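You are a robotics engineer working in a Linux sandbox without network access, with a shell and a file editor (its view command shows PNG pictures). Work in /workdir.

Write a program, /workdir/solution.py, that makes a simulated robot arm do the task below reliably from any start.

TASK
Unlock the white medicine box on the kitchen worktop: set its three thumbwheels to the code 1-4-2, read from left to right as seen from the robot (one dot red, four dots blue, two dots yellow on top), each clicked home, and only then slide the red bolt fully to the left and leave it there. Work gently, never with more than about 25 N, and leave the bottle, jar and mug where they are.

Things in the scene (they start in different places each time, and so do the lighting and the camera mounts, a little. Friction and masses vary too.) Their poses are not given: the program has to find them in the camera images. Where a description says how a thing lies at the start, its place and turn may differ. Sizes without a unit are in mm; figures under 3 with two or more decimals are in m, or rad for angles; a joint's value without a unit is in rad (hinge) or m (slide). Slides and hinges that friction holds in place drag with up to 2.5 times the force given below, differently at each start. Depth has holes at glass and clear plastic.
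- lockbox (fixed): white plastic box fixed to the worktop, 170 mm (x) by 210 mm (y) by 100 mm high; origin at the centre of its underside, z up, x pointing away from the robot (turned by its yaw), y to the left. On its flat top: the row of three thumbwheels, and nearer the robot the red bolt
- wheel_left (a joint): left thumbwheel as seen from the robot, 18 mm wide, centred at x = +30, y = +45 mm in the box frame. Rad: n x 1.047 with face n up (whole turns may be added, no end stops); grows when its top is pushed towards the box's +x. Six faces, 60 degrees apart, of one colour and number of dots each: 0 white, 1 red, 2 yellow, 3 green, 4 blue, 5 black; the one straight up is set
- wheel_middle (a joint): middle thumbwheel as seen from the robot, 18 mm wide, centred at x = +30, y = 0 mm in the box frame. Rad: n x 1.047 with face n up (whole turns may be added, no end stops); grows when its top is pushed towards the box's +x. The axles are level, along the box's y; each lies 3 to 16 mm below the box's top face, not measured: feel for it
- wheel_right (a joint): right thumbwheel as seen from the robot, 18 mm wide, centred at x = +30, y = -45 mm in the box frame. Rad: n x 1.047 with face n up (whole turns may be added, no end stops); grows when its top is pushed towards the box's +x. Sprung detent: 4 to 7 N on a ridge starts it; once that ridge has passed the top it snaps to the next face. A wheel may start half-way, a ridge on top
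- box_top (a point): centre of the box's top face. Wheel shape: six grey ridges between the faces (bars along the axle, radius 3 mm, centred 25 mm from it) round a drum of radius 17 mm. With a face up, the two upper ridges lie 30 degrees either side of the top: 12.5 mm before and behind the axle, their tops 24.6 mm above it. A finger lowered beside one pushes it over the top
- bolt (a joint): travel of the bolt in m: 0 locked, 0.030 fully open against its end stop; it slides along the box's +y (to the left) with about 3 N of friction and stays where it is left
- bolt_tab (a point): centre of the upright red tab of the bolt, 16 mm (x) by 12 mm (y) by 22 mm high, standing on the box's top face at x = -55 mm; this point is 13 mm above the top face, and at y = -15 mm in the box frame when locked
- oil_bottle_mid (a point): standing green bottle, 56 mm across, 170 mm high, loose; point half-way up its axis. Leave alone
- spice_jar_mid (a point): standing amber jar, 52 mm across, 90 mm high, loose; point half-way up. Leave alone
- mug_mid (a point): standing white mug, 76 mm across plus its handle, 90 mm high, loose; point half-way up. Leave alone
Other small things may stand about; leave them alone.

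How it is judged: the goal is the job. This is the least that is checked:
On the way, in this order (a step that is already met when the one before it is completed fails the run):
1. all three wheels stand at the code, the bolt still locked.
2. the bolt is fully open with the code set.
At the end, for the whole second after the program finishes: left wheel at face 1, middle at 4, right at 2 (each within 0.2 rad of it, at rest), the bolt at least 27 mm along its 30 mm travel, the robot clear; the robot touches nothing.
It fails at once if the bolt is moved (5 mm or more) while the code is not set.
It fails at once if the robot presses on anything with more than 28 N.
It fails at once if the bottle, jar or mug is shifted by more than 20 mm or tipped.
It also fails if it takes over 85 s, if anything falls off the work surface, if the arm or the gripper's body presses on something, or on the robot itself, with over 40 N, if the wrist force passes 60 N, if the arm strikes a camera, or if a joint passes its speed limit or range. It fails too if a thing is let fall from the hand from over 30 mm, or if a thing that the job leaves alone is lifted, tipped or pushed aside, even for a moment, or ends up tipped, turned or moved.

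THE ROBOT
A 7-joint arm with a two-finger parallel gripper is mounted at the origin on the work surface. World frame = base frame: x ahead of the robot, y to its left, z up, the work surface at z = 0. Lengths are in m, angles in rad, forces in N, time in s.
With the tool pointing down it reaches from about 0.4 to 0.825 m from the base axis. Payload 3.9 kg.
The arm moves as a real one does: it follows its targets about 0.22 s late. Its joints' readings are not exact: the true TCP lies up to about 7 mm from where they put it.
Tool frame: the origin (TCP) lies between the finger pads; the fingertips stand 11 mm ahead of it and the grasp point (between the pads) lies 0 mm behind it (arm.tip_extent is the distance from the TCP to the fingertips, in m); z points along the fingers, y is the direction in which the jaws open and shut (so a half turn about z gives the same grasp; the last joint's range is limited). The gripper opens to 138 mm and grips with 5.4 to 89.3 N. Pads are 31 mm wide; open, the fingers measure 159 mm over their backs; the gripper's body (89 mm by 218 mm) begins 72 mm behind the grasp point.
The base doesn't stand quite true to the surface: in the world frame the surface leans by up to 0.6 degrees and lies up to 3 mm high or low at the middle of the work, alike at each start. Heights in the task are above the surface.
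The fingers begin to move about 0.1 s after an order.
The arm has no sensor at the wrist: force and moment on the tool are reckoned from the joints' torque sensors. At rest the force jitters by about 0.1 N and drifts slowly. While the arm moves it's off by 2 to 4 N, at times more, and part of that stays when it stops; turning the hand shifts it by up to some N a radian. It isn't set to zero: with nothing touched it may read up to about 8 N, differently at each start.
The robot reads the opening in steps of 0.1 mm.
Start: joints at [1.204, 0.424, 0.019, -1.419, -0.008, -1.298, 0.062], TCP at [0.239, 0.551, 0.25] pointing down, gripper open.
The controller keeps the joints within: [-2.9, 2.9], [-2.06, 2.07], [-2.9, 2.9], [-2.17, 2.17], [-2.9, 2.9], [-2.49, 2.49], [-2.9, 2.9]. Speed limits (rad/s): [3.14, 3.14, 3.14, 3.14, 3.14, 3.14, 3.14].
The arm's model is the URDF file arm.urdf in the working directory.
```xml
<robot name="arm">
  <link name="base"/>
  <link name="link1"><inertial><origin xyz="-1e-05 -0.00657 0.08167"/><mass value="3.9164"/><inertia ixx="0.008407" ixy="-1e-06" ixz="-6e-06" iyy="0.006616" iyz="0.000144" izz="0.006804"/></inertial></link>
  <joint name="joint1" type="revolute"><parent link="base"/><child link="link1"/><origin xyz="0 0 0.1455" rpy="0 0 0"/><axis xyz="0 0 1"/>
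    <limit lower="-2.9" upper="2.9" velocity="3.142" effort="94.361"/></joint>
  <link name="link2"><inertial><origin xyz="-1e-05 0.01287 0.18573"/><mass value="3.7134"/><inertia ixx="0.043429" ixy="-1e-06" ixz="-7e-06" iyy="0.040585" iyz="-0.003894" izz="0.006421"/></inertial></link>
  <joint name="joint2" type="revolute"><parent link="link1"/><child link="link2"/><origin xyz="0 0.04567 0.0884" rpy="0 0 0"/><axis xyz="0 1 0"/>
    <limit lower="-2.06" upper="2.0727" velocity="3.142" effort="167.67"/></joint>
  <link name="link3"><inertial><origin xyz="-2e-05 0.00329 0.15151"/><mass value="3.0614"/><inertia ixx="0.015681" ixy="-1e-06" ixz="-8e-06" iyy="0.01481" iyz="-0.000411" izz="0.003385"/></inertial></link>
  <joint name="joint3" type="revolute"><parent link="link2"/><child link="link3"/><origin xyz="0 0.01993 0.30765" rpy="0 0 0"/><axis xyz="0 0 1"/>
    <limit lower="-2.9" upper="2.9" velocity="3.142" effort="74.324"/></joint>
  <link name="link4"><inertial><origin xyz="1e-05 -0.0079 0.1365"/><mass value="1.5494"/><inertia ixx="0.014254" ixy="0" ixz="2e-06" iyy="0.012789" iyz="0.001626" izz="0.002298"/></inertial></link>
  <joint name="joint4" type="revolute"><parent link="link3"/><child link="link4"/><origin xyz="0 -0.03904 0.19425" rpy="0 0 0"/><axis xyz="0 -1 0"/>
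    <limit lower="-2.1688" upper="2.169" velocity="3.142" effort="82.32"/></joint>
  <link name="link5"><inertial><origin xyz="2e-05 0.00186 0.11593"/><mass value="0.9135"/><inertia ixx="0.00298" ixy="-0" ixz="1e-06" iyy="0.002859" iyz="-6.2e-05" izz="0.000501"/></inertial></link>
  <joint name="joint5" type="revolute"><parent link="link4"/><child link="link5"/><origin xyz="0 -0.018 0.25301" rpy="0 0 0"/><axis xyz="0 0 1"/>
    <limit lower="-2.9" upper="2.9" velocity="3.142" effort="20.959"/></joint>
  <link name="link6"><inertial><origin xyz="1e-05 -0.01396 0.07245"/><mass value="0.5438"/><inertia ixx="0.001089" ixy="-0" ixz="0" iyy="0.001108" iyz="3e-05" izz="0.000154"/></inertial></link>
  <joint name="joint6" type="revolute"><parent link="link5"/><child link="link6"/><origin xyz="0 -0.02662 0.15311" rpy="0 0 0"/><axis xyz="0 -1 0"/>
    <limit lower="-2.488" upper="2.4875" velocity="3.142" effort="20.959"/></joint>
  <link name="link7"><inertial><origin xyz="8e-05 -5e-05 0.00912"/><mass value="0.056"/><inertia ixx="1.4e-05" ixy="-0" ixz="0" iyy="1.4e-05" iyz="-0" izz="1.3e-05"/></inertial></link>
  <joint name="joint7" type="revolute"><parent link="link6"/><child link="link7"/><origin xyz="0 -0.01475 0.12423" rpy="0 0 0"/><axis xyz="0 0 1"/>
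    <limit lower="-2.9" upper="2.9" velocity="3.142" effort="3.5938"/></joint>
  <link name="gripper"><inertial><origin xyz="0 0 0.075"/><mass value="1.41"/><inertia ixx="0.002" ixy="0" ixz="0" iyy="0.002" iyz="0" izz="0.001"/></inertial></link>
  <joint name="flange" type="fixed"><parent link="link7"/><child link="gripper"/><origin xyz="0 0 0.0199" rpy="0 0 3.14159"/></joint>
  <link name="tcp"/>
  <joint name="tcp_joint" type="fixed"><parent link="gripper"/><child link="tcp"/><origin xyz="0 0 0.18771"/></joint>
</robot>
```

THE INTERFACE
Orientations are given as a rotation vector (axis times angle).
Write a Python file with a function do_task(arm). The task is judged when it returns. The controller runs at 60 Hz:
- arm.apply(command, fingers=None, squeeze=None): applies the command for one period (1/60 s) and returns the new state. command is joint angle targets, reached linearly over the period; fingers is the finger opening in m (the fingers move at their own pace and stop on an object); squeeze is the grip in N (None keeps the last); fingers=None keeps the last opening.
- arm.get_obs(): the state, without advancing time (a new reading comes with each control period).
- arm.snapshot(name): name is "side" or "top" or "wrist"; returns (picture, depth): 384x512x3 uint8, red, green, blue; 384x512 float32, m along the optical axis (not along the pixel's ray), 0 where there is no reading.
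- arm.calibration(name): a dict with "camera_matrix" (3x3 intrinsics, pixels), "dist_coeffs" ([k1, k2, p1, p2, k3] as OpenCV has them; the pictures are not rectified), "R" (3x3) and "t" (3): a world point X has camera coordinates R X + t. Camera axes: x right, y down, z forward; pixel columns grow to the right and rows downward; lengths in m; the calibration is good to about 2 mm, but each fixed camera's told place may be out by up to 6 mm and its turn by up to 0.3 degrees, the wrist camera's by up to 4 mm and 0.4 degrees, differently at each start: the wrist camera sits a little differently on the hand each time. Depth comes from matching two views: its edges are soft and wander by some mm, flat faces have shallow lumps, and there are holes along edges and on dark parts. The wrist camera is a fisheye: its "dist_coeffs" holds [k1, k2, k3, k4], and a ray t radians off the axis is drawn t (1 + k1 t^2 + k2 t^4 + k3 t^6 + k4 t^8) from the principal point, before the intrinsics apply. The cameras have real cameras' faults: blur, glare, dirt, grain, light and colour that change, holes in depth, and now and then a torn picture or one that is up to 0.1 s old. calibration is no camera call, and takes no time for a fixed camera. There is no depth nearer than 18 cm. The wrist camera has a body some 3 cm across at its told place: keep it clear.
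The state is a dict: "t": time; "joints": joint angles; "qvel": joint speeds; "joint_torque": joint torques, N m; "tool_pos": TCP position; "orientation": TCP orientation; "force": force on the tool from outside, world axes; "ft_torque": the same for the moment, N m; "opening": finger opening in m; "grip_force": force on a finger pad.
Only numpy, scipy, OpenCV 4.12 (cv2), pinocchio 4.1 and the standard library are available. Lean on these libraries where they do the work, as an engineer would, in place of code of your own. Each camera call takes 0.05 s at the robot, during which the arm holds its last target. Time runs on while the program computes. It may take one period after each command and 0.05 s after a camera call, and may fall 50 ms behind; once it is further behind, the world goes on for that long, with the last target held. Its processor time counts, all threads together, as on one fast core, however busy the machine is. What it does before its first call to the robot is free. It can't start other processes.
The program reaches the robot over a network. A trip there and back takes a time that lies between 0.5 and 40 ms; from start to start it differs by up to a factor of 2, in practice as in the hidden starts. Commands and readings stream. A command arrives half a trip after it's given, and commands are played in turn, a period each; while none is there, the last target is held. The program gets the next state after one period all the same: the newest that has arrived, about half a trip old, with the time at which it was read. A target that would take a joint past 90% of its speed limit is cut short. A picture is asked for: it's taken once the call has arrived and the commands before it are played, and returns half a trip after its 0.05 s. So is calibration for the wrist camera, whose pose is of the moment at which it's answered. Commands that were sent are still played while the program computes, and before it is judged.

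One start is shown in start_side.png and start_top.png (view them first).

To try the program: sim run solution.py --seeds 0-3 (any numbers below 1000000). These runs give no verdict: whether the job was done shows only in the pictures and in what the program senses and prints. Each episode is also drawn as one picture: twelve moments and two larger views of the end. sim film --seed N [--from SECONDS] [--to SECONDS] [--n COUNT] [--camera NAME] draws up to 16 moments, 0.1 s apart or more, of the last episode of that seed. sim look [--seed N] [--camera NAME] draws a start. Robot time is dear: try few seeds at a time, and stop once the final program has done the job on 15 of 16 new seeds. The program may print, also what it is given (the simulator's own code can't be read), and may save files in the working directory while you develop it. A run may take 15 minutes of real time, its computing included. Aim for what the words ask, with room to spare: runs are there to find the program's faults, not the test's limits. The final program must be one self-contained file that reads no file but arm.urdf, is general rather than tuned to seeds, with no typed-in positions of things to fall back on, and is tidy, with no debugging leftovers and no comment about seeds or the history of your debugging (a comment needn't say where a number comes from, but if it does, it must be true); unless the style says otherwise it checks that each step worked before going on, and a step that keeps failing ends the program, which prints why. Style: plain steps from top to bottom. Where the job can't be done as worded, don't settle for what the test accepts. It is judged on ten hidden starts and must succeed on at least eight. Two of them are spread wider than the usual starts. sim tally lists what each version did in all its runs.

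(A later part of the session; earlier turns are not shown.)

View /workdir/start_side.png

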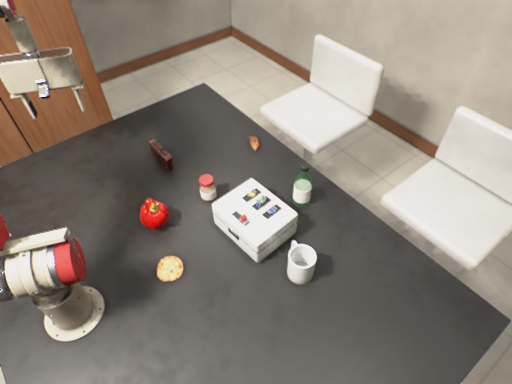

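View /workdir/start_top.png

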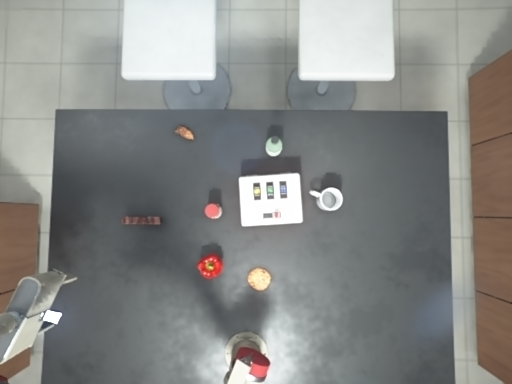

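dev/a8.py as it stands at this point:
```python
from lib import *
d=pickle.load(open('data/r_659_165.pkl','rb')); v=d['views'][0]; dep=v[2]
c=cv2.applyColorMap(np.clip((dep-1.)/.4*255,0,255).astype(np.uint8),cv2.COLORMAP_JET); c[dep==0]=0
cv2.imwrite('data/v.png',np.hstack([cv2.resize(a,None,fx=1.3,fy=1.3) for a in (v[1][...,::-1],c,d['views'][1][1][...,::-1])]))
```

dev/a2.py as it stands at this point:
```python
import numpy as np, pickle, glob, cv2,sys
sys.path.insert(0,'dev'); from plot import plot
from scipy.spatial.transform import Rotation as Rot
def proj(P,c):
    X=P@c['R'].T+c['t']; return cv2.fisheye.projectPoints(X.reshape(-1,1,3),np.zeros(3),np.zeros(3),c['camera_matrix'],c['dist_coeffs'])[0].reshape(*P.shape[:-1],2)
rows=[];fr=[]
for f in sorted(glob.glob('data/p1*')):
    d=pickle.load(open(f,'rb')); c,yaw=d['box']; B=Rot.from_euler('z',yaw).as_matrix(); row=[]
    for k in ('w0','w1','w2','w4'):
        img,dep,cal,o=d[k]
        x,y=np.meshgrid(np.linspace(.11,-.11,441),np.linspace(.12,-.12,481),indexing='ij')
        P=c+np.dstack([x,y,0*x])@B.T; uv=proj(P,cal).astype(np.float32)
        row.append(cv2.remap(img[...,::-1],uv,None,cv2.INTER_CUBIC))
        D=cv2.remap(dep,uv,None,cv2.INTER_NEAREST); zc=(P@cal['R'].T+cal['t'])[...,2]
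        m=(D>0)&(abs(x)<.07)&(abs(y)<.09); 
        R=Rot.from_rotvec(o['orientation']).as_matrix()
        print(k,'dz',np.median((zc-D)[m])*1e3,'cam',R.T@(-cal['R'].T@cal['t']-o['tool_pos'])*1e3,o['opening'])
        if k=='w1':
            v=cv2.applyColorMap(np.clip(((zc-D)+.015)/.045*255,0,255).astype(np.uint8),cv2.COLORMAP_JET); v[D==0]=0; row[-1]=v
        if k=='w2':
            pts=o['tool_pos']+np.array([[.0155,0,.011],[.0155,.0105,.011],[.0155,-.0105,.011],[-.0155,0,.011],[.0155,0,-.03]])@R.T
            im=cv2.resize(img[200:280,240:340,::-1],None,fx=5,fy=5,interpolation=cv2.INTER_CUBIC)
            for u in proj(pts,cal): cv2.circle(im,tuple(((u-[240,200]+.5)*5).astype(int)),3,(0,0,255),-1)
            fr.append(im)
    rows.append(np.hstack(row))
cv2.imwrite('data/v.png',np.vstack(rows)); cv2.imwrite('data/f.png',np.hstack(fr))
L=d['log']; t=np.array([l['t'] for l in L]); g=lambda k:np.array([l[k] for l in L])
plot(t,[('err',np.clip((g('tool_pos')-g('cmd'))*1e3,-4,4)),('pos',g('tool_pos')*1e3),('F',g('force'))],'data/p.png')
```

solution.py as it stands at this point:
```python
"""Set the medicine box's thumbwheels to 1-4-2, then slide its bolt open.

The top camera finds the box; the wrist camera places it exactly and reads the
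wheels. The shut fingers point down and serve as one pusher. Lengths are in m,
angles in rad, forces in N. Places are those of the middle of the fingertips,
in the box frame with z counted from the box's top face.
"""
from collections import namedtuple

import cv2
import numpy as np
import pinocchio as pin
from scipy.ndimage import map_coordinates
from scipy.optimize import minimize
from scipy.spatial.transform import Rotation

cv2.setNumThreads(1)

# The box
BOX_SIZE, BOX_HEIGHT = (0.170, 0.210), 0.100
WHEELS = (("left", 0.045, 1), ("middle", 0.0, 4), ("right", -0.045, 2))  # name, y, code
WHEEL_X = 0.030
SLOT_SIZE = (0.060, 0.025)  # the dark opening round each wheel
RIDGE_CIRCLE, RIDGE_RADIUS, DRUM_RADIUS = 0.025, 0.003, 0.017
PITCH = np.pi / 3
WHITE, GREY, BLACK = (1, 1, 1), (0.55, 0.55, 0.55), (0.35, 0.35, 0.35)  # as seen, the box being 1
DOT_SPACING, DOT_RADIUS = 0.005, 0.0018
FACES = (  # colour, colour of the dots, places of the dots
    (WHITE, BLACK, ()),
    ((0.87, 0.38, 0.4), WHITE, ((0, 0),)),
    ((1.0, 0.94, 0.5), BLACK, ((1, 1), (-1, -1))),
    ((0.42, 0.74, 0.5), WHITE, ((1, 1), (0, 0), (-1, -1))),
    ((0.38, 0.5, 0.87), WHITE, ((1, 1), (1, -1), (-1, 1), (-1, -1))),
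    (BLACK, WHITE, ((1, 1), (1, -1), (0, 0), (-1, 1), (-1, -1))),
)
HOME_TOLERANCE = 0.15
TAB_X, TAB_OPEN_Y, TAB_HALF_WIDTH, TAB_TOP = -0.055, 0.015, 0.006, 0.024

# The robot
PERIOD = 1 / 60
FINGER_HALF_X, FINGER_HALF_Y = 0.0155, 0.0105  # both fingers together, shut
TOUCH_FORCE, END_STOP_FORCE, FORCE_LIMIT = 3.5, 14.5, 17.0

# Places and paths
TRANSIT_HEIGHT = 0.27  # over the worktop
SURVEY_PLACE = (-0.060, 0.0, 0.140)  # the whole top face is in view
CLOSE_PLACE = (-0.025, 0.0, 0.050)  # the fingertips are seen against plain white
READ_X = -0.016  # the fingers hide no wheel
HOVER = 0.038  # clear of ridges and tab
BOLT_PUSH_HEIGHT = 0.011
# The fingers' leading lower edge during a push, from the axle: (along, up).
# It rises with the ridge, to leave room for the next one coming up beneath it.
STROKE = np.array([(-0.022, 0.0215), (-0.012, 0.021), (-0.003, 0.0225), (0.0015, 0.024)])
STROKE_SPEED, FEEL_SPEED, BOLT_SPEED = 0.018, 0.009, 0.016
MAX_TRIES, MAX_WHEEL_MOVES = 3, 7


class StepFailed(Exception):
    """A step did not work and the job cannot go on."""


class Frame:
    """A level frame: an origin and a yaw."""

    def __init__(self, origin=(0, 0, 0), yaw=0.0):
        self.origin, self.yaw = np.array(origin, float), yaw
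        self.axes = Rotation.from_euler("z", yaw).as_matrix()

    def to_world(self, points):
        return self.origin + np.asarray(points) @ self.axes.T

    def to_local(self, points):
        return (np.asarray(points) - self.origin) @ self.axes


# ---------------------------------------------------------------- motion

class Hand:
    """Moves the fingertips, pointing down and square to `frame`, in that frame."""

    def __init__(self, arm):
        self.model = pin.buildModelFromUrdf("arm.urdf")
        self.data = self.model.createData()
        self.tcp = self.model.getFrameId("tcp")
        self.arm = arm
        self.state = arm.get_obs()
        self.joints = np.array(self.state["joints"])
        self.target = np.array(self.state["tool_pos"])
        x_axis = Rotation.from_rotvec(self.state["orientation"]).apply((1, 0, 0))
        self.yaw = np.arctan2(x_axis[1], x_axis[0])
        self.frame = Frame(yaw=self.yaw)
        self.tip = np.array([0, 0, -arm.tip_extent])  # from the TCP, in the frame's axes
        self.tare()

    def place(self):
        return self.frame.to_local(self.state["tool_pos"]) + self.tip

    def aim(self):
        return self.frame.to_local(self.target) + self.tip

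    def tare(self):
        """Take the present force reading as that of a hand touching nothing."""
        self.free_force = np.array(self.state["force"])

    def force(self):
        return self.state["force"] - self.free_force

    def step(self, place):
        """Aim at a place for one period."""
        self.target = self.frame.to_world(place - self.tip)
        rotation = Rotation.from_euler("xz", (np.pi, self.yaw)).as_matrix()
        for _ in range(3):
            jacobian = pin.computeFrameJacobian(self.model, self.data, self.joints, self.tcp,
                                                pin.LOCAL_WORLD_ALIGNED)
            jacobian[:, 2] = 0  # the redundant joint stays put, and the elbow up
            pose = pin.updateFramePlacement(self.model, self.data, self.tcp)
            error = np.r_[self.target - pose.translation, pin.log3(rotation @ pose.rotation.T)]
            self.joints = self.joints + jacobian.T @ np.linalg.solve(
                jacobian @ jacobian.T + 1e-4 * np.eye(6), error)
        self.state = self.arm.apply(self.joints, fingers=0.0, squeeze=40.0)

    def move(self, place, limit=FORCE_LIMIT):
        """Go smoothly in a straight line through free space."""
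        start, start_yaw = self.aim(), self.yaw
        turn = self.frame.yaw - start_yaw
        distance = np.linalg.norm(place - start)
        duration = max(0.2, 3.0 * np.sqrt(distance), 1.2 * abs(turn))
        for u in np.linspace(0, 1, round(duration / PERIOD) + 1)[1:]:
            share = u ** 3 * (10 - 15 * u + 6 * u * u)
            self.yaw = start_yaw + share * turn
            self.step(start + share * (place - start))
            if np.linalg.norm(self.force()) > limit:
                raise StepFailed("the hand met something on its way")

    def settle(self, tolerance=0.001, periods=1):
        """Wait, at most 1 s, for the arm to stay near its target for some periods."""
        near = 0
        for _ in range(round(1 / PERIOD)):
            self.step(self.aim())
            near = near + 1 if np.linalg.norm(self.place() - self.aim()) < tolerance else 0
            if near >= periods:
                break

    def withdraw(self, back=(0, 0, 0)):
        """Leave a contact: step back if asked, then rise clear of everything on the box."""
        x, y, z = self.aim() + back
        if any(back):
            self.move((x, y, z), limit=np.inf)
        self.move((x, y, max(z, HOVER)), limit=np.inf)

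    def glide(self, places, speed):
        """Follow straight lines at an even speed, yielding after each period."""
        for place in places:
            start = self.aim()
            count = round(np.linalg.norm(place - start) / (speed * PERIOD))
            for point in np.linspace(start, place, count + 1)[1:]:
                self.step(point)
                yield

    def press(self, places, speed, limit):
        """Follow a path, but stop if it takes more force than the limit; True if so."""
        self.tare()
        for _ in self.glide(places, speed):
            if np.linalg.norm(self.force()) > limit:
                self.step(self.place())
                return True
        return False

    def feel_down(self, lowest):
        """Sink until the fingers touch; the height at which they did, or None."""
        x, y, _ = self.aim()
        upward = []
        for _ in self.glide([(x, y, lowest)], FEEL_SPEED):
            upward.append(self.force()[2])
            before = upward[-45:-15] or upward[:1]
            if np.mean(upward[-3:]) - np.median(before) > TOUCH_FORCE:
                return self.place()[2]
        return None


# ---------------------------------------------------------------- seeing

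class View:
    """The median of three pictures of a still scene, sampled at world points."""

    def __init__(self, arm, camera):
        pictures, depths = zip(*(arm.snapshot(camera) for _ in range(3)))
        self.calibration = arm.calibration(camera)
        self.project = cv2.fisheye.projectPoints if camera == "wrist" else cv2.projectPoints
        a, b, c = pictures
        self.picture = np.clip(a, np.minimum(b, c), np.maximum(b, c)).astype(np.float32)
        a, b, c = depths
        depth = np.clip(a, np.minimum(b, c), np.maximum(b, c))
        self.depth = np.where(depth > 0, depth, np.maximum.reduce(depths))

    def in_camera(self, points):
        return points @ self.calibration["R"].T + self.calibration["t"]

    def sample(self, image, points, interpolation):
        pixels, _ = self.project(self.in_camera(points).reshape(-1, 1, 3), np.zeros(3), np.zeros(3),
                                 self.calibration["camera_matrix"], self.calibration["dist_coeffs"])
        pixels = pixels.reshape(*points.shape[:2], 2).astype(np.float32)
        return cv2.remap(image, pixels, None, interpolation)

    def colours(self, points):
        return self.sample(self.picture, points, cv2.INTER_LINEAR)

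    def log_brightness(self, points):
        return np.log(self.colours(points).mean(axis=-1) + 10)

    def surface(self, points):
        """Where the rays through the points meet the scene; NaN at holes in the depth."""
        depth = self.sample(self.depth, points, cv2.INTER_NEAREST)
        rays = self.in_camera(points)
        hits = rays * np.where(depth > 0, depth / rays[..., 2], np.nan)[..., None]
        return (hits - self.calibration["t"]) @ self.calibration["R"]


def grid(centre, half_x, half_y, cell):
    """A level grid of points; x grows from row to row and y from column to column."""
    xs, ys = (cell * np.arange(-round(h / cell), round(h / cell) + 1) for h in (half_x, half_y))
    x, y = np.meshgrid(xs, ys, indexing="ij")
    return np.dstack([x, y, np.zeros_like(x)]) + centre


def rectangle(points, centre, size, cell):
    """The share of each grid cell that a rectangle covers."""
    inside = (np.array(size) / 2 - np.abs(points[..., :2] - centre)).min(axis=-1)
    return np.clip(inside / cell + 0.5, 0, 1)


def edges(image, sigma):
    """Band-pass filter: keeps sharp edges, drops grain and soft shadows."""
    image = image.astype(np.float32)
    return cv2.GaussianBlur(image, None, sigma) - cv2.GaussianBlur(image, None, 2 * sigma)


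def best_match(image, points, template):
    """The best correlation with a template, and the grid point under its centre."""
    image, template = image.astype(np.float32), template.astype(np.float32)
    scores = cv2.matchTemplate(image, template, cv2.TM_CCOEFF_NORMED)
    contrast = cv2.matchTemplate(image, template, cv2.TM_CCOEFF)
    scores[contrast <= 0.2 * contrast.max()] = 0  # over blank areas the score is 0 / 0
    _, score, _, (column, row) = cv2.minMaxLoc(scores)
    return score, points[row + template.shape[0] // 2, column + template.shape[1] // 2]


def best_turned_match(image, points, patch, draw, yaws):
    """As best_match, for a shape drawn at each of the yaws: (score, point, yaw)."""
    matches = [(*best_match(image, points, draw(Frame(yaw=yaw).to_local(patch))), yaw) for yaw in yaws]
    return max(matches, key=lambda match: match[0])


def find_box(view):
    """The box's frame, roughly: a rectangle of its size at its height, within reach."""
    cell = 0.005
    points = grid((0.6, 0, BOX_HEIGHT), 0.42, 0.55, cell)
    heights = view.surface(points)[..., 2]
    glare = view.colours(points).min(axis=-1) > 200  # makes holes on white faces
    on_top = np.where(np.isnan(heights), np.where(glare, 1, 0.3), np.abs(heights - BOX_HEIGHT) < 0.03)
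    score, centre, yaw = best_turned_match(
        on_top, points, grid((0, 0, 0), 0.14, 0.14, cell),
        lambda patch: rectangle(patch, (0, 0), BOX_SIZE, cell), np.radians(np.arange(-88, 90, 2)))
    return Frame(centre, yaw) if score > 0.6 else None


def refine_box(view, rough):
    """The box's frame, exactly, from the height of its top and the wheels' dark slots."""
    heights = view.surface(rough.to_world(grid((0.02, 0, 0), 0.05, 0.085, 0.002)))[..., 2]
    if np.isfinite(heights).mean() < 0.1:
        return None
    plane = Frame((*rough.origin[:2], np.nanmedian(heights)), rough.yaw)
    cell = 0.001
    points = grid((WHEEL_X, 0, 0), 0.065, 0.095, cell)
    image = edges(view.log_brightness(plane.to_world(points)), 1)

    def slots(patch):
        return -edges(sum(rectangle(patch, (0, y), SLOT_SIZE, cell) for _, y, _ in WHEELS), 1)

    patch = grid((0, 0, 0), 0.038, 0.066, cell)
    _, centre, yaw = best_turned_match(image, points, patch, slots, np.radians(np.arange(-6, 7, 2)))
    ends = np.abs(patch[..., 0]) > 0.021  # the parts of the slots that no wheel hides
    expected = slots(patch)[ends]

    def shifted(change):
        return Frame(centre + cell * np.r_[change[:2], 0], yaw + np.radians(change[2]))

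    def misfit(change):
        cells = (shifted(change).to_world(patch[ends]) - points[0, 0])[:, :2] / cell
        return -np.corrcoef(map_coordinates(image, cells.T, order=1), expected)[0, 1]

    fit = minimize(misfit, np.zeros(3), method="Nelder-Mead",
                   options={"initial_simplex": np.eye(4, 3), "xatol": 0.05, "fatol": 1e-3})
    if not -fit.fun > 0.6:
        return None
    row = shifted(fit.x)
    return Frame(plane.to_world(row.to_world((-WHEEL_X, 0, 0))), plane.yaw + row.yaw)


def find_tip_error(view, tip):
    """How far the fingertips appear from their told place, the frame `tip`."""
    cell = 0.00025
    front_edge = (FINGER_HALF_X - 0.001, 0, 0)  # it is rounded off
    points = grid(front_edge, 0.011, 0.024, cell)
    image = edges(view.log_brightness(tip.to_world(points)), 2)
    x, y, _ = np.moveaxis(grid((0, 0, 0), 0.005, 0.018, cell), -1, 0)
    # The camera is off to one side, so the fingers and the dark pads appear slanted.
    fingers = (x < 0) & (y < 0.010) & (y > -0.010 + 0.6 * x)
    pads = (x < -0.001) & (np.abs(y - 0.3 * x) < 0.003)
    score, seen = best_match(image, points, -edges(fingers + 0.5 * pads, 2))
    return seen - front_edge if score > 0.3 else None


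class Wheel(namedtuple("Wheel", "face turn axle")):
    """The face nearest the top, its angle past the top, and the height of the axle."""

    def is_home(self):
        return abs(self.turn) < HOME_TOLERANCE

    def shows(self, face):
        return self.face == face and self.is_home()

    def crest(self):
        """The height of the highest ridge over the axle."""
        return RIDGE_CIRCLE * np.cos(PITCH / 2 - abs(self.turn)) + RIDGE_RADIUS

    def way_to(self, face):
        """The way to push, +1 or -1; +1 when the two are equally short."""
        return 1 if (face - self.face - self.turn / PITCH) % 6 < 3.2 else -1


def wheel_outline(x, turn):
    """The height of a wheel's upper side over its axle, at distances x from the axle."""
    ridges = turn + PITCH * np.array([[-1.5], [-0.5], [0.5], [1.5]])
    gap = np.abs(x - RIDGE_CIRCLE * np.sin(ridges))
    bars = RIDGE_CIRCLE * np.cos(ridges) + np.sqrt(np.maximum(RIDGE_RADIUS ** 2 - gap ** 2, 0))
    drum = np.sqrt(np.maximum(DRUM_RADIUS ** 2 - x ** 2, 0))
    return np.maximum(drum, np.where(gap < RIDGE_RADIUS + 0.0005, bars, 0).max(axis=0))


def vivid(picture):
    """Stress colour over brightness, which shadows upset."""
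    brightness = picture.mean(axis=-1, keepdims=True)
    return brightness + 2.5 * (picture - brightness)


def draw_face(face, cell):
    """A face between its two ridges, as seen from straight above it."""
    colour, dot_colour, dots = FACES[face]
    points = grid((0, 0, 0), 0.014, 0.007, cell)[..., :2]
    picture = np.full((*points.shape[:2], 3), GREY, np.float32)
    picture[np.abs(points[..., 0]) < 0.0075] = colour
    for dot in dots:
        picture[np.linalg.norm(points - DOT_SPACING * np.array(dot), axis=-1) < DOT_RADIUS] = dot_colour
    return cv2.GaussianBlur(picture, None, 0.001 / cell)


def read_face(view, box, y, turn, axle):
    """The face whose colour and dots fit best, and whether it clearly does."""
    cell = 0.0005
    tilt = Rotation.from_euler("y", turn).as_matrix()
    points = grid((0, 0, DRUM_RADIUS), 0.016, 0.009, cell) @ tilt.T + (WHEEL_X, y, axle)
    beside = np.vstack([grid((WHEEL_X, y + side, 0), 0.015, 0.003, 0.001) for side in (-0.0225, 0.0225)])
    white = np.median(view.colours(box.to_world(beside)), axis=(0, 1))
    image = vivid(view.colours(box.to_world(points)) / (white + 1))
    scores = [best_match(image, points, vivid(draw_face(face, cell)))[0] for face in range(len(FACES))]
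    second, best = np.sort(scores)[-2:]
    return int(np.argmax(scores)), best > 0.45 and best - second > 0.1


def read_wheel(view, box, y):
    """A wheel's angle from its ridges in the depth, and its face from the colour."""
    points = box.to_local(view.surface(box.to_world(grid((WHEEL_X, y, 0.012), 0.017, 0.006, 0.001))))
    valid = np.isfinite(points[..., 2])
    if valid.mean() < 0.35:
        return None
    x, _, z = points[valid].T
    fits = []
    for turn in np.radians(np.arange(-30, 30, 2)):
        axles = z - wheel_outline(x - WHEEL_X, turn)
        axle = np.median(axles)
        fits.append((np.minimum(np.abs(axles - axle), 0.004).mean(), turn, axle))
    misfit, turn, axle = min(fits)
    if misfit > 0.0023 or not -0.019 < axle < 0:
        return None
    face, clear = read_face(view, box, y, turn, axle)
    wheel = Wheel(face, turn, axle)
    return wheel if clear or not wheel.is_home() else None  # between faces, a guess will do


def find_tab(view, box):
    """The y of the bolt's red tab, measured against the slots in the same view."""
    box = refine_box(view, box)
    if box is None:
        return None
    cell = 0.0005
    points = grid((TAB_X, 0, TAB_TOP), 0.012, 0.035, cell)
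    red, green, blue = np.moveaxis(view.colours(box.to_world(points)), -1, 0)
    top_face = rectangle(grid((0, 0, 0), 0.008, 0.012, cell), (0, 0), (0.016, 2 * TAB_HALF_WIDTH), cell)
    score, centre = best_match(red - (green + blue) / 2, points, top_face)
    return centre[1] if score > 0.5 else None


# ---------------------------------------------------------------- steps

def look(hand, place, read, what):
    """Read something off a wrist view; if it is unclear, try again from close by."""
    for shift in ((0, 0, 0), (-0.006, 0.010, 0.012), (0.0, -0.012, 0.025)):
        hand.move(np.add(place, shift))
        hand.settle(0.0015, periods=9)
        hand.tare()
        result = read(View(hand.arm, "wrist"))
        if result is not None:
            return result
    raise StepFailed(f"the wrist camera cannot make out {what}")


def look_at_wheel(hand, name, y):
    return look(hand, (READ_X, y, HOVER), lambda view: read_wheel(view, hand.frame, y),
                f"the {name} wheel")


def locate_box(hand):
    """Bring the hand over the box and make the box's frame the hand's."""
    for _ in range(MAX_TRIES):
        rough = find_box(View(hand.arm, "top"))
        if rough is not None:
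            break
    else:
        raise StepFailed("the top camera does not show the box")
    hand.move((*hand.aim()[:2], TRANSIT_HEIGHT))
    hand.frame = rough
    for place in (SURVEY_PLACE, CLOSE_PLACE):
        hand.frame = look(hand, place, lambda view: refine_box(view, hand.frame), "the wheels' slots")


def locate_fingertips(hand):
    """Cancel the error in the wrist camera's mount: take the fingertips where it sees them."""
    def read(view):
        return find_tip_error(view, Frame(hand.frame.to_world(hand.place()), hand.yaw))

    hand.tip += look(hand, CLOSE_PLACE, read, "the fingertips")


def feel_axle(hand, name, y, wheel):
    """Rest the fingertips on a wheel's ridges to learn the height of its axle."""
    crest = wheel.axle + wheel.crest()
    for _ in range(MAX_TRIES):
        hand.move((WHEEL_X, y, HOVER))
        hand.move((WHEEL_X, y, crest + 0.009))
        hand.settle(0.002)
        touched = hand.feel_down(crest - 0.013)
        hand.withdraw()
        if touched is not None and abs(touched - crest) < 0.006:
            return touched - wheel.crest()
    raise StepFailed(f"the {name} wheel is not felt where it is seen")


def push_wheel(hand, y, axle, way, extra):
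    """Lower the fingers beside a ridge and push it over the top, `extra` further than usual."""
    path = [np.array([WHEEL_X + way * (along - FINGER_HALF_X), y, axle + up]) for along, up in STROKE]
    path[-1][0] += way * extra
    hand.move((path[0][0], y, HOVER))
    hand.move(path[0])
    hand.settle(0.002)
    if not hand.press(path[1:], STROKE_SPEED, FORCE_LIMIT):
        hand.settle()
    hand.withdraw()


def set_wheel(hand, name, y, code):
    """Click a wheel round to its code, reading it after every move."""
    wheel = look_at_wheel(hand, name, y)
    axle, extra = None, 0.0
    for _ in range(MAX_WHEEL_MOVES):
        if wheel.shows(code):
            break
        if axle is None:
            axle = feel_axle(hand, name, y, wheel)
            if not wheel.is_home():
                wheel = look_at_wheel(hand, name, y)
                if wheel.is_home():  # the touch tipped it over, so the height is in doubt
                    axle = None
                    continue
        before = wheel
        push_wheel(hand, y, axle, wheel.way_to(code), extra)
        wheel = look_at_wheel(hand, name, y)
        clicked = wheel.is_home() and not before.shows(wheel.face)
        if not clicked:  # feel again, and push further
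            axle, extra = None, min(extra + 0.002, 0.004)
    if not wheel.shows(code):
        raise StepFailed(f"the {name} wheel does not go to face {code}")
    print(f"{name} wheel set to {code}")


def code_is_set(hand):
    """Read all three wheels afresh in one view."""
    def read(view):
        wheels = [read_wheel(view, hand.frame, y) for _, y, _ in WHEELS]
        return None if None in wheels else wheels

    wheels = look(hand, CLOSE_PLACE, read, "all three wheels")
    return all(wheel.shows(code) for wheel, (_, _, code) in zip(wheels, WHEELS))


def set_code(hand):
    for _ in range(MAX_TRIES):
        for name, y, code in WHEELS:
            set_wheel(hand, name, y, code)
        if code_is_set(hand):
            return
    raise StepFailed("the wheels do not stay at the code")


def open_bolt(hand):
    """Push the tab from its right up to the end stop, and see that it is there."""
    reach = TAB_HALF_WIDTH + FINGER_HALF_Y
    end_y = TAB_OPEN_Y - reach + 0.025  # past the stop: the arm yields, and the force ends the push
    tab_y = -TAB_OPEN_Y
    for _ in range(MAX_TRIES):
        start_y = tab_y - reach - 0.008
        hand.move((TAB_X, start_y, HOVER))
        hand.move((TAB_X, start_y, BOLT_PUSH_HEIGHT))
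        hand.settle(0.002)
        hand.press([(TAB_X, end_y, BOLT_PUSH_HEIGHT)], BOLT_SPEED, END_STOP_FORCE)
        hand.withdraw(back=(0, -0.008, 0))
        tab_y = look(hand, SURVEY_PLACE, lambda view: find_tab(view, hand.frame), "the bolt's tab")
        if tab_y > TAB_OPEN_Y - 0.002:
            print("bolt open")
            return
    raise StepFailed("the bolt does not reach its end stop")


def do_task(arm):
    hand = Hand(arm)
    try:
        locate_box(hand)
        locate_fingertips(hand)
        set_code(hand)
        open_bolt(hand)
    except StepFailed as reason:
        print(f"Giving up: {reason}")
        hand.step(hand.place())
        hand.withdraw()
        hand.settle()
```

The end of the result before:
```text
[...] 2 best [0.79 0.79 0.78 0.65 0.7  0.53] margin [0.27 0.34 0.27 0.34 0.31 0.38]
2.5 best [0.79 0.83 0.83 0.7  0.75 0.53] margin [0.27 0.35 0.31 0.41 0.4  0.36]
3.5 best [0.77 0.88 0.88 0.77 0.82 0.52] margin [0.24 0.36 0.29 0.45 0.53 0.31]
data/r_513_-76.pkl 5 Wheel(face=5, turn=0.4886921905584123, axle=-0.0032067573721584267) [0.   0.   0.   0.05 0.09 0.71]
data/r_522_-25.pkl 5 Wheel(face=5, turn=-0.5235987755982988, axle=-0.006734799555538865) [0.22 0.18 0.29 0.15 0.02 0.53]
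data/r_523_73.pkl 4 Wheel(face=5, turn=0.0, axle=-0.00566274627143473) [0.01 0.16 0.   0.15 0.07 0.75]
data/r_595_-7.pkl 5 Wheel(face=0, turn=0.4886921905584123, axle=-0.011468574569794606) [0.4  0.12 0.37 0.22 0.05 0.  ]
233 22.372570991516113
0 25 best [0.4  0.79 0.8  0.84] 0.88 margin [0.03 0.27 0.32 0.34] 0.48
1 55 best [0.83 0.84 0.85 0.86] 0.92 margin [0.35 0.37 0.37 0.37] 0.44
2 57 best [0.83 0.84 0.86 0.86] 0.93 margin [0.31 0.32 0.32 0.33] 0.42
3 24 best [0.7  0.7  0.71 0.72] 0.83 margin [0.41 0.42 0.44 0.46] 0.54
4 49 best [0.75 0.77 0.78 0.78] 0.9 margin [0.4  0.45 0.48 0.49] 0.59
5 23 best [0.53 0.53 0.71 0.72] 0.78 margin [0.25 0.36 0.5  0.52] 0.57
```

```bash
cd /workdir; sed -i 's/best > 0.45 and/best > 0.35 and/' solution.py; sed -n '1,175p' solution.py; awk 'length>105{print FILENAME": "FNR": "length}' solution.py
```

```bash
cd /workdir; sim run solution.py --seeds 100-107 | grep -v printed
```

```text
"""Set the medicine box's thumbwheels to 1-4-2, then slide its bolt open.

The top camera finds the box; the wrist camera places it exactly and reads the
wheels. The shut fingers point down and serve as one pusher. Lengths are in m,
angles in rad, forces in N. Places are those of the middle of the fingertips,
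in the box frame with z counted from the box's top face.
"""
from collections import namedtuple

import cv2
import numpy as np
import pinocchio as pin
from scipy.ndimage import map_coordinates
from scipy.optimize import minimize
from scipy.spatial.transform import Rotation

cv2.setNumThreads(1)

# The box
BOX_SIZE, BOX_HEIGHT = (0.170, 0.210), 0.100
WHEELS = (("left", 0.045, 1), ("middle", 0.0, 4), ("right", -0.045, 2))  # name, y, code
WHEEL_X = 0.030
SLOT_SIZE = (0.060, 0.025)  # the dark opening round each wheel
RIDGE_CIRCLE, RIDGE_RADIUS, DRUM_RADIUS = 0.025, 0.003, 0.017
PITCH = np.pi / 3
WHITE, GREY, BLACK = (1, 1, 1), (0.55, 0.55, 0.55), (0.35, 0.35, 0.35)  # as seen, the box being 1
DOT_SPACING, DOT_RADIUS = 0.005, 0.0018
FACES = (  # colour, colour of the dots, places of the dots
    (WHITE, BLACK, ()),
    ((0.87, 0.38, 0.4), WHITE, ((0, 0),)),
    ((1.0, 0.94, 0.5), BLACK, ((1, 1), (-1, -1))),
    ((0.42, 0.74, 0.5), WHITE, ((1, 1), (0, 0), (-1, -1))),
    ((0.38, 0.5, 0.87), WHITE, ((1, 1), (1, -1), (-1, 1), (-1, -1))),
    (BLACK, WHITE, ((1, 1), (1, -1), (0, 0), (-1, 1), (-1, -1))),
)
HOME_TOLERANCE = 0.15
TAB_X, TAB_OPEN_Y, TAB_HALF_WIDTH, TAB_TOP = -0.055, 0.015, 0.006, 0.024

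# The robot
PERIOD = 1 / 60
FINGER_HALF_X, FINGER_HALF_Y = 0.0155, 0.0105  # both fingers together, shut
TOUCH_FORCE, END_STOP_FORCE, FORCE_LIMIT = 3.5, 14.5, 17.0

# Places and paths
TRANSIT_HEIGHT = 0.27  # over the worktop
SURVEY_PLACE = (-0.060, 0.0, 0.140)  # the whole top face is in view
CLOSE_PLACE = (-0.025, 0.0, 0.050)  # the fingertips are seen against plain white
READ_X = -0.016  # the fingers hide no wheel
HOVER = 0.038  # clear of ridges and tab
BOLT_PUSH_HEIGHT = 0.011
# The fingers' leading lower edge during a push, from the axle: (along, up).
# It rises with the ridge, to leave room for the next one coming up beneath it.
STROKE = np.array([(-0.022, 0.0215), (-0.012, 0.021), (-0.003, 0.0225), (0.0015, 0.024)])
STROKE_SPEED, FEEL_SPEED, BOLT_SPEED = 0.018, 0.009, 0.016
MAX_TRIES, MAX_WHEEL_MOVES = 3, 7


class StepFailed(Exception):
    """A step did not work and the job cannot go on."""


class Frame:
    """A level frame: an origin and a yaw."""

    def __init__(self, origin=(0, 0, 0), yaw=0.0):
        self.origin, self.yaw = np.array(origin, float), yaw
        self.axes = Rotation.from_euler("z", yaw).as_matrix()

    def to_world(self, points):
        return self.origin + np.asarray(points) @ self.axes.T

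    def to_local(self, points):
        return (np.asarray(points) - self.origin) @ self.axes


# ---------------------------------------------------------------- motion

class Hand:
    """Moves the fingertips, pointing down and square to `frame`, in that frame."""

    def __init__(self, arm):
        self.model = pin.buildModelFromUrdf("arm.urdf")
        self.data = self.model.createData()
        self.tcp = self.model.getFrameId("tcp")
        self.arm = arm
        self.state = arm.get_obs()
        self.joints = np.array(self.state["joints"])
        self.target = np.array(self.state["tool_pos"])
        x_axis = Rotation.from_rotvec(self.state["orientation"]).apply((1, 0, 0))
        self.yaw = np.arctan2(x_axis[1], x_axis[0])
        self.frame = Frame(yaw=self.yaw)
        self.tip = np.array([0, 0, -arm.tip_extent])  # from the TCP, in the frame's axes
        self.tare()

    def place(self):
        return self.frame.to_local(self.state["tool_pos"]) + self.tip

    def aim(self):
        return self.frame.to_local(self.target) + self.tip

    def tare(self):
        """Take the present force reading as that of a hand touching nothing."""
        self.free_force = np.array(self.state["force"])

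    def force(self):
        return self.state["force"] - self.free_force

    def step(self, place):
        """Aim at a place for one period."""
        self.target = self.frame.to_world(place - self.tip)
        rotation = Rotation.from_euler("xz", (np.pi, self.yaw)).as_matrix()
        for _ in range(3):
            jacobian = pin.computeFrameJacobian(self.model, self.data, self.joints, self.tcp,
                                                pin.LOCAL_WORLD_ALIGNED)
            jacobian[:, 2] = 0  # the redundant joint stays put, and the elbow up
            pose = pin.updateFramePlacement(self.model, self.data, self.tcp)
            error = np.r_[self.target - pose.translation, pin.log3(rotation @ pose.rotation.T)]
            self.joints = self.joints + jacobian.T @ np.linalg.solve(
                jacobian @ jacobian.T + 1e-4 * np.eye(6), error)
        self.state = self.arm.apply(self.joints, fingers=0.0, squeeze=40.0)

    def move(self, place, limit=FORCE_LIMIT):
        """Go smoothly in a straight line through free space."""
        start, start_yaw = self.aim(), self.yaw
        turn = self.frame.yaw - start_yaw
        distance = np.linalg.norm(place - start)
        duration = max(0.2, 3.0 * np.sqrt(distance), 1.2 * abs(turn))
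        for u in np.linspace(0, 1, round(duration / PERIOD) + 1)[1:]:
            share = u ** 3 * (10 - 15 * u + 6 * u * u)
            self.yaw = start_yaw + share * turn
            self.step(start + share * (place - start))
            if np.linalg.norm(self.force()) > limit:
                raise StepFailed("the hand met something on its way")

    def settle(self, tolerance=0.001, periods=1):
        """Wait, at most 1 s, for the arm to stay near its target for some periods."""
        near = 0
        for _ in range(round(1 / PERIOD)):
            self.step(self.aim())
            near = near + 1 if np.linalg.norm(self.place() - self.aim()) < tolerance else 0
            if near >= periods:
                break

    def withdraw(self, back=(0, 0, 0)):
        """Leave a contact: step back if asked, then rise clear of everything on the box."""
        x, y, z = self.aim() + back
        if any(back):
            self.move((x, y, z), limit=np.inf)
        self.move((x, y, max(z, HOVER)), limit=np.inf)

    def glide(self, places, speed):
        """Follow straight lines at an even speed, yielding after each period."""
        for place in places:
            start = self.aim()
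            count = round(np.linalg.norm(place - start) / (speed * PERIOD))
            for point in np.linspace(start, place, count + 1)[1:]:
                self.step(point)
                yield

    def press(self, places, speed, limit):
        """Follow a path, but stop if it takes more force than the limit; True if so."""
        self.tare()
        for _ in self.glide(places, speed):
            if np.linalg.norm(self.force()) > limit:
                self.step(self.place())
                return True
        return False

    def feel_down(self, lowest):
        """Sink until the fingers touch; the height at which they did, or None."""
        x, y, _ = self.aim()
        upward = []
        for _ in self.glide([(x, y, lowest)], FEEL_SPEED):
            upward.append(self.force()[2])
            before = upward[-45:-15] or upward[:1]
```

```text
seed 100: ran (46.2 s, 0.52 s of it while the program computed)
  peaks (forces smoothed over 0.04 s; joint_speed as a share of its limit): {'wrist_N': 14.45, 'joint_speed': 0.26}
    left wheel set to 1
    middle wheel set to 4
    right wheel set to 2
    bolt open
seed 101: ran (55.88 s, 0.46 s of it while the program computed)
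  peaks (forces smoothed over 0.04 s; joint_speed as a share of its limit): {'wrist_N': 13.93, 'joint_speed': 0.32}
    left wheel set to 1
    middle wheel set to 4
    right wheel set to 2
    bolt open
seed 102: ran (58.21 s, 0.42 s of it while the program computed)
  peaks (forces smoothed over 0.04 s; joint_speed as a share of its limit): {'wrist_N': 14.78, 'joint_speed': 0.28}
    left wheel set to 1
    middle wheel set to 4
    right wheel set to 2
    bolt open
seed 103: ran (59.57 s, 0.47 s of it while the program computed)
  peaks (forces smoothed over 0.04 s; joint_speed as a share of its limit): {'wrist_N': 16.31, 'joint_speed': 0.36}
    left wheel set to 1
    middle wheel set to 4
    right wheel set to 2
    bolt open
seed 104: ran (56.25 s, 0.53 s of it while the program computed)
  peaks (forces smoothed over 0.04 s; joint_speed as a share of its limit): {'wrist_N': 13.92, 'joint_speed': 0.26}
    left wheel set to 1
    middle wheel set to 4
    right wheel set to 2
    bolt open
seed 105: ran (65.18 s, 0.4 s of it while the program computed)
  peaks (forces smoothed over 0.04 s; joint_speed as a share of its limit): {'wrist_N': 15.62, 'joint_speed': 0.3}
    left wheel set to 1
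    middle wheel set to 4
    right wheel set to 2
    bolt open
seed 106: ran (56.32 s, 0.55 s of it while the program computed)
  peaks (forces smoothed over 0.04 s; joint_speed as a share of its limit): {'wrist_N': 13.1, 'joint_speed': 0.36}
    left wheel set to 1
    middle wheel set to 4
    right wheel set to 2
    bolt open
seed 107: ran (57.62 s, 0.39 s of it while the program computed)
  peaks (forces smoothed over 0.04 s; joint_speed as a share of its limit): {'wrist_N': 15.26, 'joint_speed': 0.34}
    left wheel set to 1
    middle wheel set to 4
    right wheel set to 2
    bolt open
seed 100 drawn, picture: /workdir/pics/film_36_100.png
seed 101 drawn, picture: /workdir/pics/film_36_101.png
seed 102 drawn, picture: /workdir/pics/film_36_102.png
seed 103 drawn, picture: /workdir/pics/film_36_103.png
seed 104 drawn, picture: /workdir/pics/film_36_104.png
seed 105 drawn, picture: /workdir/pics/film_36_105.png
seed 106 drawn, picture: /workdir/pics/film_36_106.png
seed 107 drawn, picture: /workdir/pics/film_36_107.png
8 run
```

```bash
cd /workdir; sim run solution.py --seeds 108-115 | grep -v -E "printed|drawn"; cat > dev/m.py <<'E'
import cv2,glob,numpy as np
A=[];B=[]
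for s in range(100,116):
    im=cv2.imread(glob.glob('pics/film_*_%d.png'%s)[0])
    a=cv2.resize(im[810:930,230:390],None,fx=3,fy=3,interpolation=cv2.INTER_CUBIC); cv2.putText(a,str(s),(5,25),0,.8,(0,255,255),2); A.append(a)
    B.append(np.vstack([im[:225,:300],im[450:675,900:]]))
cv2.imwrite('data/v.png',np.vstack([np.hstack(A[i:i+4]) for i in range(0,16,4)]))
B=[cv2.resize(np.vstack([b[50:215,60:240],b[275:440,60:240]]),None,fx=1.4,fy=1.4,interpolation=cv2.INTER_CUBIC) for b in B]
cv2.imwrite('data/f.png',np.vstack([np.hstack(B[i:i+8]) for i in range(0,16,8)]))
E
python3 dev/m.py; sim tally solution.py | tail -30
```

View /workdir/data/v.png

View /workdir/data/f.png

```text
seed 108: ran (58.74 s, 0.52 s of it while the program computed)
  peaks (forces smoothed over 0.04 s; joint_speed as a share of its limit): {'wrist_N': 13.64, 'joint_speed': 0.28}
    left wheel set to 1
    middle wheel set to 4
    right wheel set to 2
    bolt open
seed 109: ran (57.46 s, 0.41 s of it while the program computed)
  peaks (forces smoothed over 0.04 s; joint_speed as a share of its limit): {'wrist_N': 13.64, 'joint_speed': 0.28}
    left wheel set to 1
    middle wheel set to 4
    right wheel set to 2
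    bolt open
seed 110: ran (53.97 s, 0.66 s of it while the program computed)
  peaks (forces smoothed over 0.04 s; joint_speed as a share of its limit): {'wrist_N': 15.29, 'joint_speed': 0.33}
    left wheel set to 1
    middle wheel set to 4
    right wheel set to 2
    bolt open
seed 111: ran (55.25 s, 0.42 s of it while the program computed)
  peaks (forces smoothed over 0.04 s; joint_speed as a share of its limit): {'wrist_N': 12.58, 'joint_speed': 0.4}
    left wheel set to 1
    middle wheel set to 4
    right wheel set to 2
    bolt open
seed 112: ran (61.76 s, 0.23 s of it while the program computed)
  peaks (forces smoothed over 0.04 s; joint_speed as a share of its limit): {'wrist_N': 13.32, 'joint_speed': 0.3}
    left wheel set to 1
    middle wheel set to 4
    right wheel set to 2
    bolt open
seed 113: ran (46.16 s, 0.37 s of it while the program computed)
  peaks (forces smoothed over 0.04 s; joint_speed as a share of its limit): {'wrist_N': 14.61, 'joint_speed': 0.41}
    left wheel set to 1
    middle wheel set to 4
    right wheel set to 2
    bolt open
seed 114: ran (46.38 s, 0.44 s of it while the program computed)
  peaks (forces smoothed over 0.04 s; joint_speed as a share of its limit): {'wrist_N': 14.74, 'joint_speed': 0.48}
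    left wheel set to 1
    middle wheel set to 4
    right wheel set to 2
    bolt open
seed 115: ran (54.72 s, 0.53 s of it while the program computed)
  peaks (forces smoothed over 0.04 s; joint_speed as a share of its limit): {'wrist_N': 12.43, 'joint_speed': 0.34}
    left wheel set to 1
    middle wheel set to 4
    right wheel set to 2
    bolt open
8 run
version 1, dev/p0.py: 1 runs, on seeds 1; peak wrist force 1 N, highest fall 0 mm, largest shift of a thing to be left alone 0 mm
version 2, dev/p1.py: 4 runs, on seeds 0-3; peak wrist force 3 N, highest fall 0 mm, largest shift of a thing to be left alone 0 mm
version 3, dev/p2.py: 3 runs, on seeds 0-2; peak wrist force 8 N, highest fall 0 mm, largest shift of a thing to be left alone 0 mm
version 4, dev/run.py: 4 runs, on seeds 0-3; peak wrist force 12 N, highest fall 0 mm, largest shift of a thing to be left alone 0 mm
version 5, dev/run.py: 8 runs, on seeds 4-11; peak wrist force 15 N, highest fall 0 mm, largest shift of a thing to be left alone 0 mm
version 6, dev/run.py: 8 runs, on seeds 6,12-18; peak wrist force 15 N, highest fall 0 mm, largest shift of a thing to be left alone 0 mm
version 7, solution.py as it stands: 16 runs, on seeds 100-115; peak wrist force 16 N, highest fall 0 mm, largest shift of a thing to be left alone 0 mm
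```

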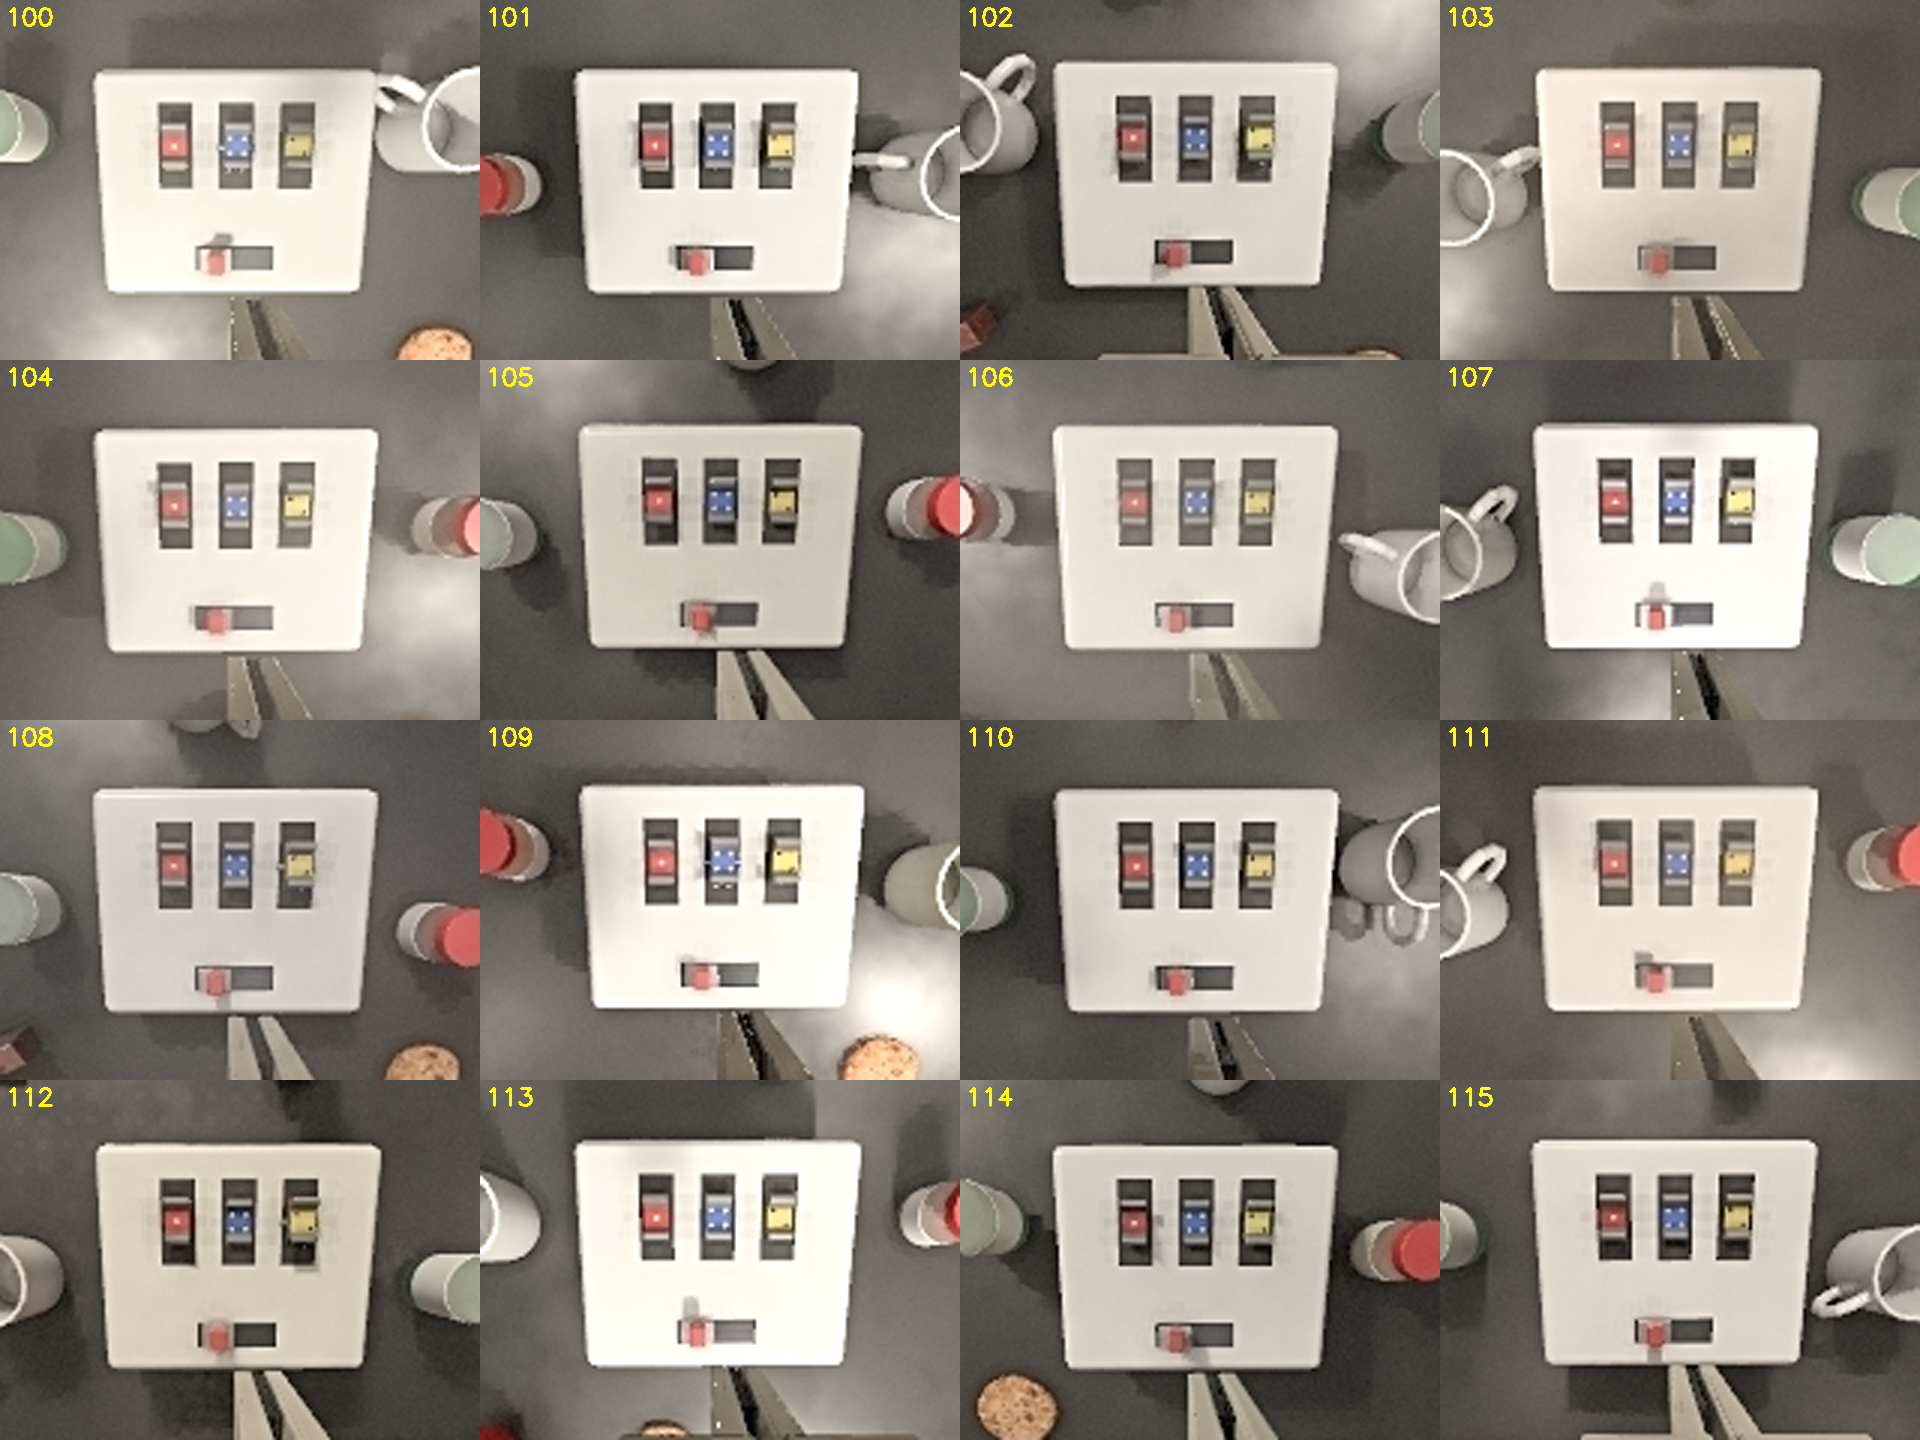

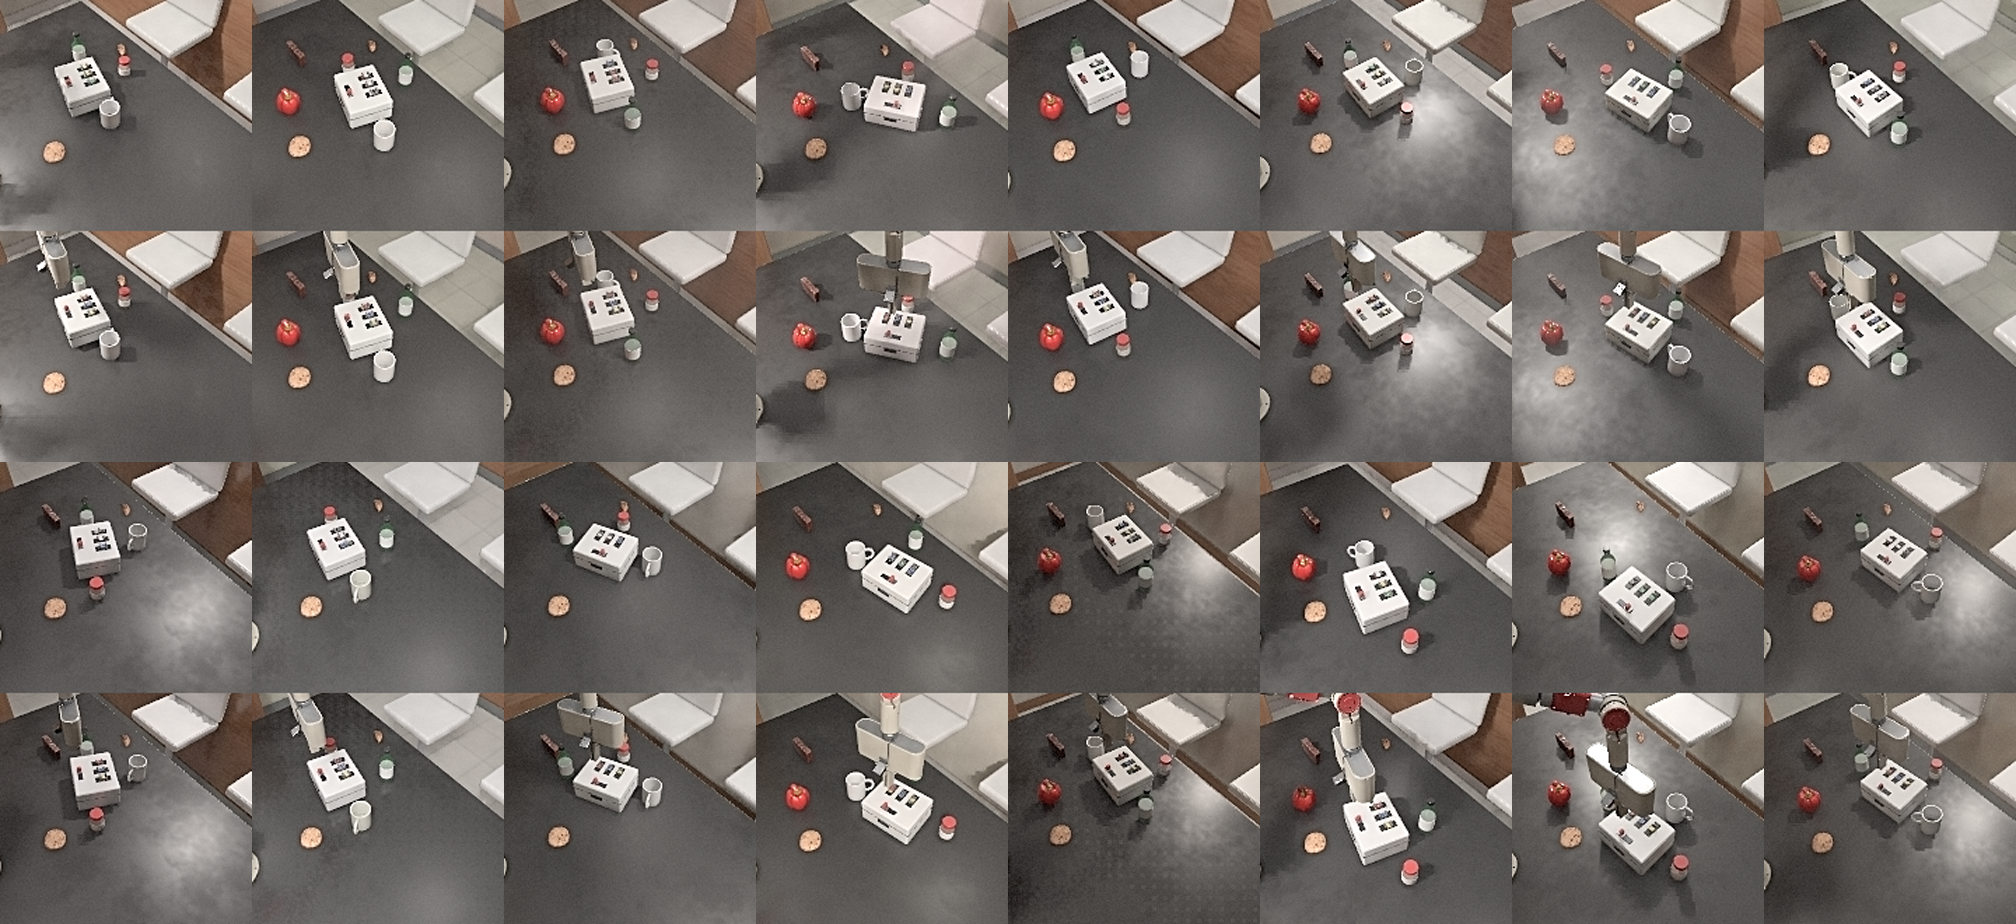

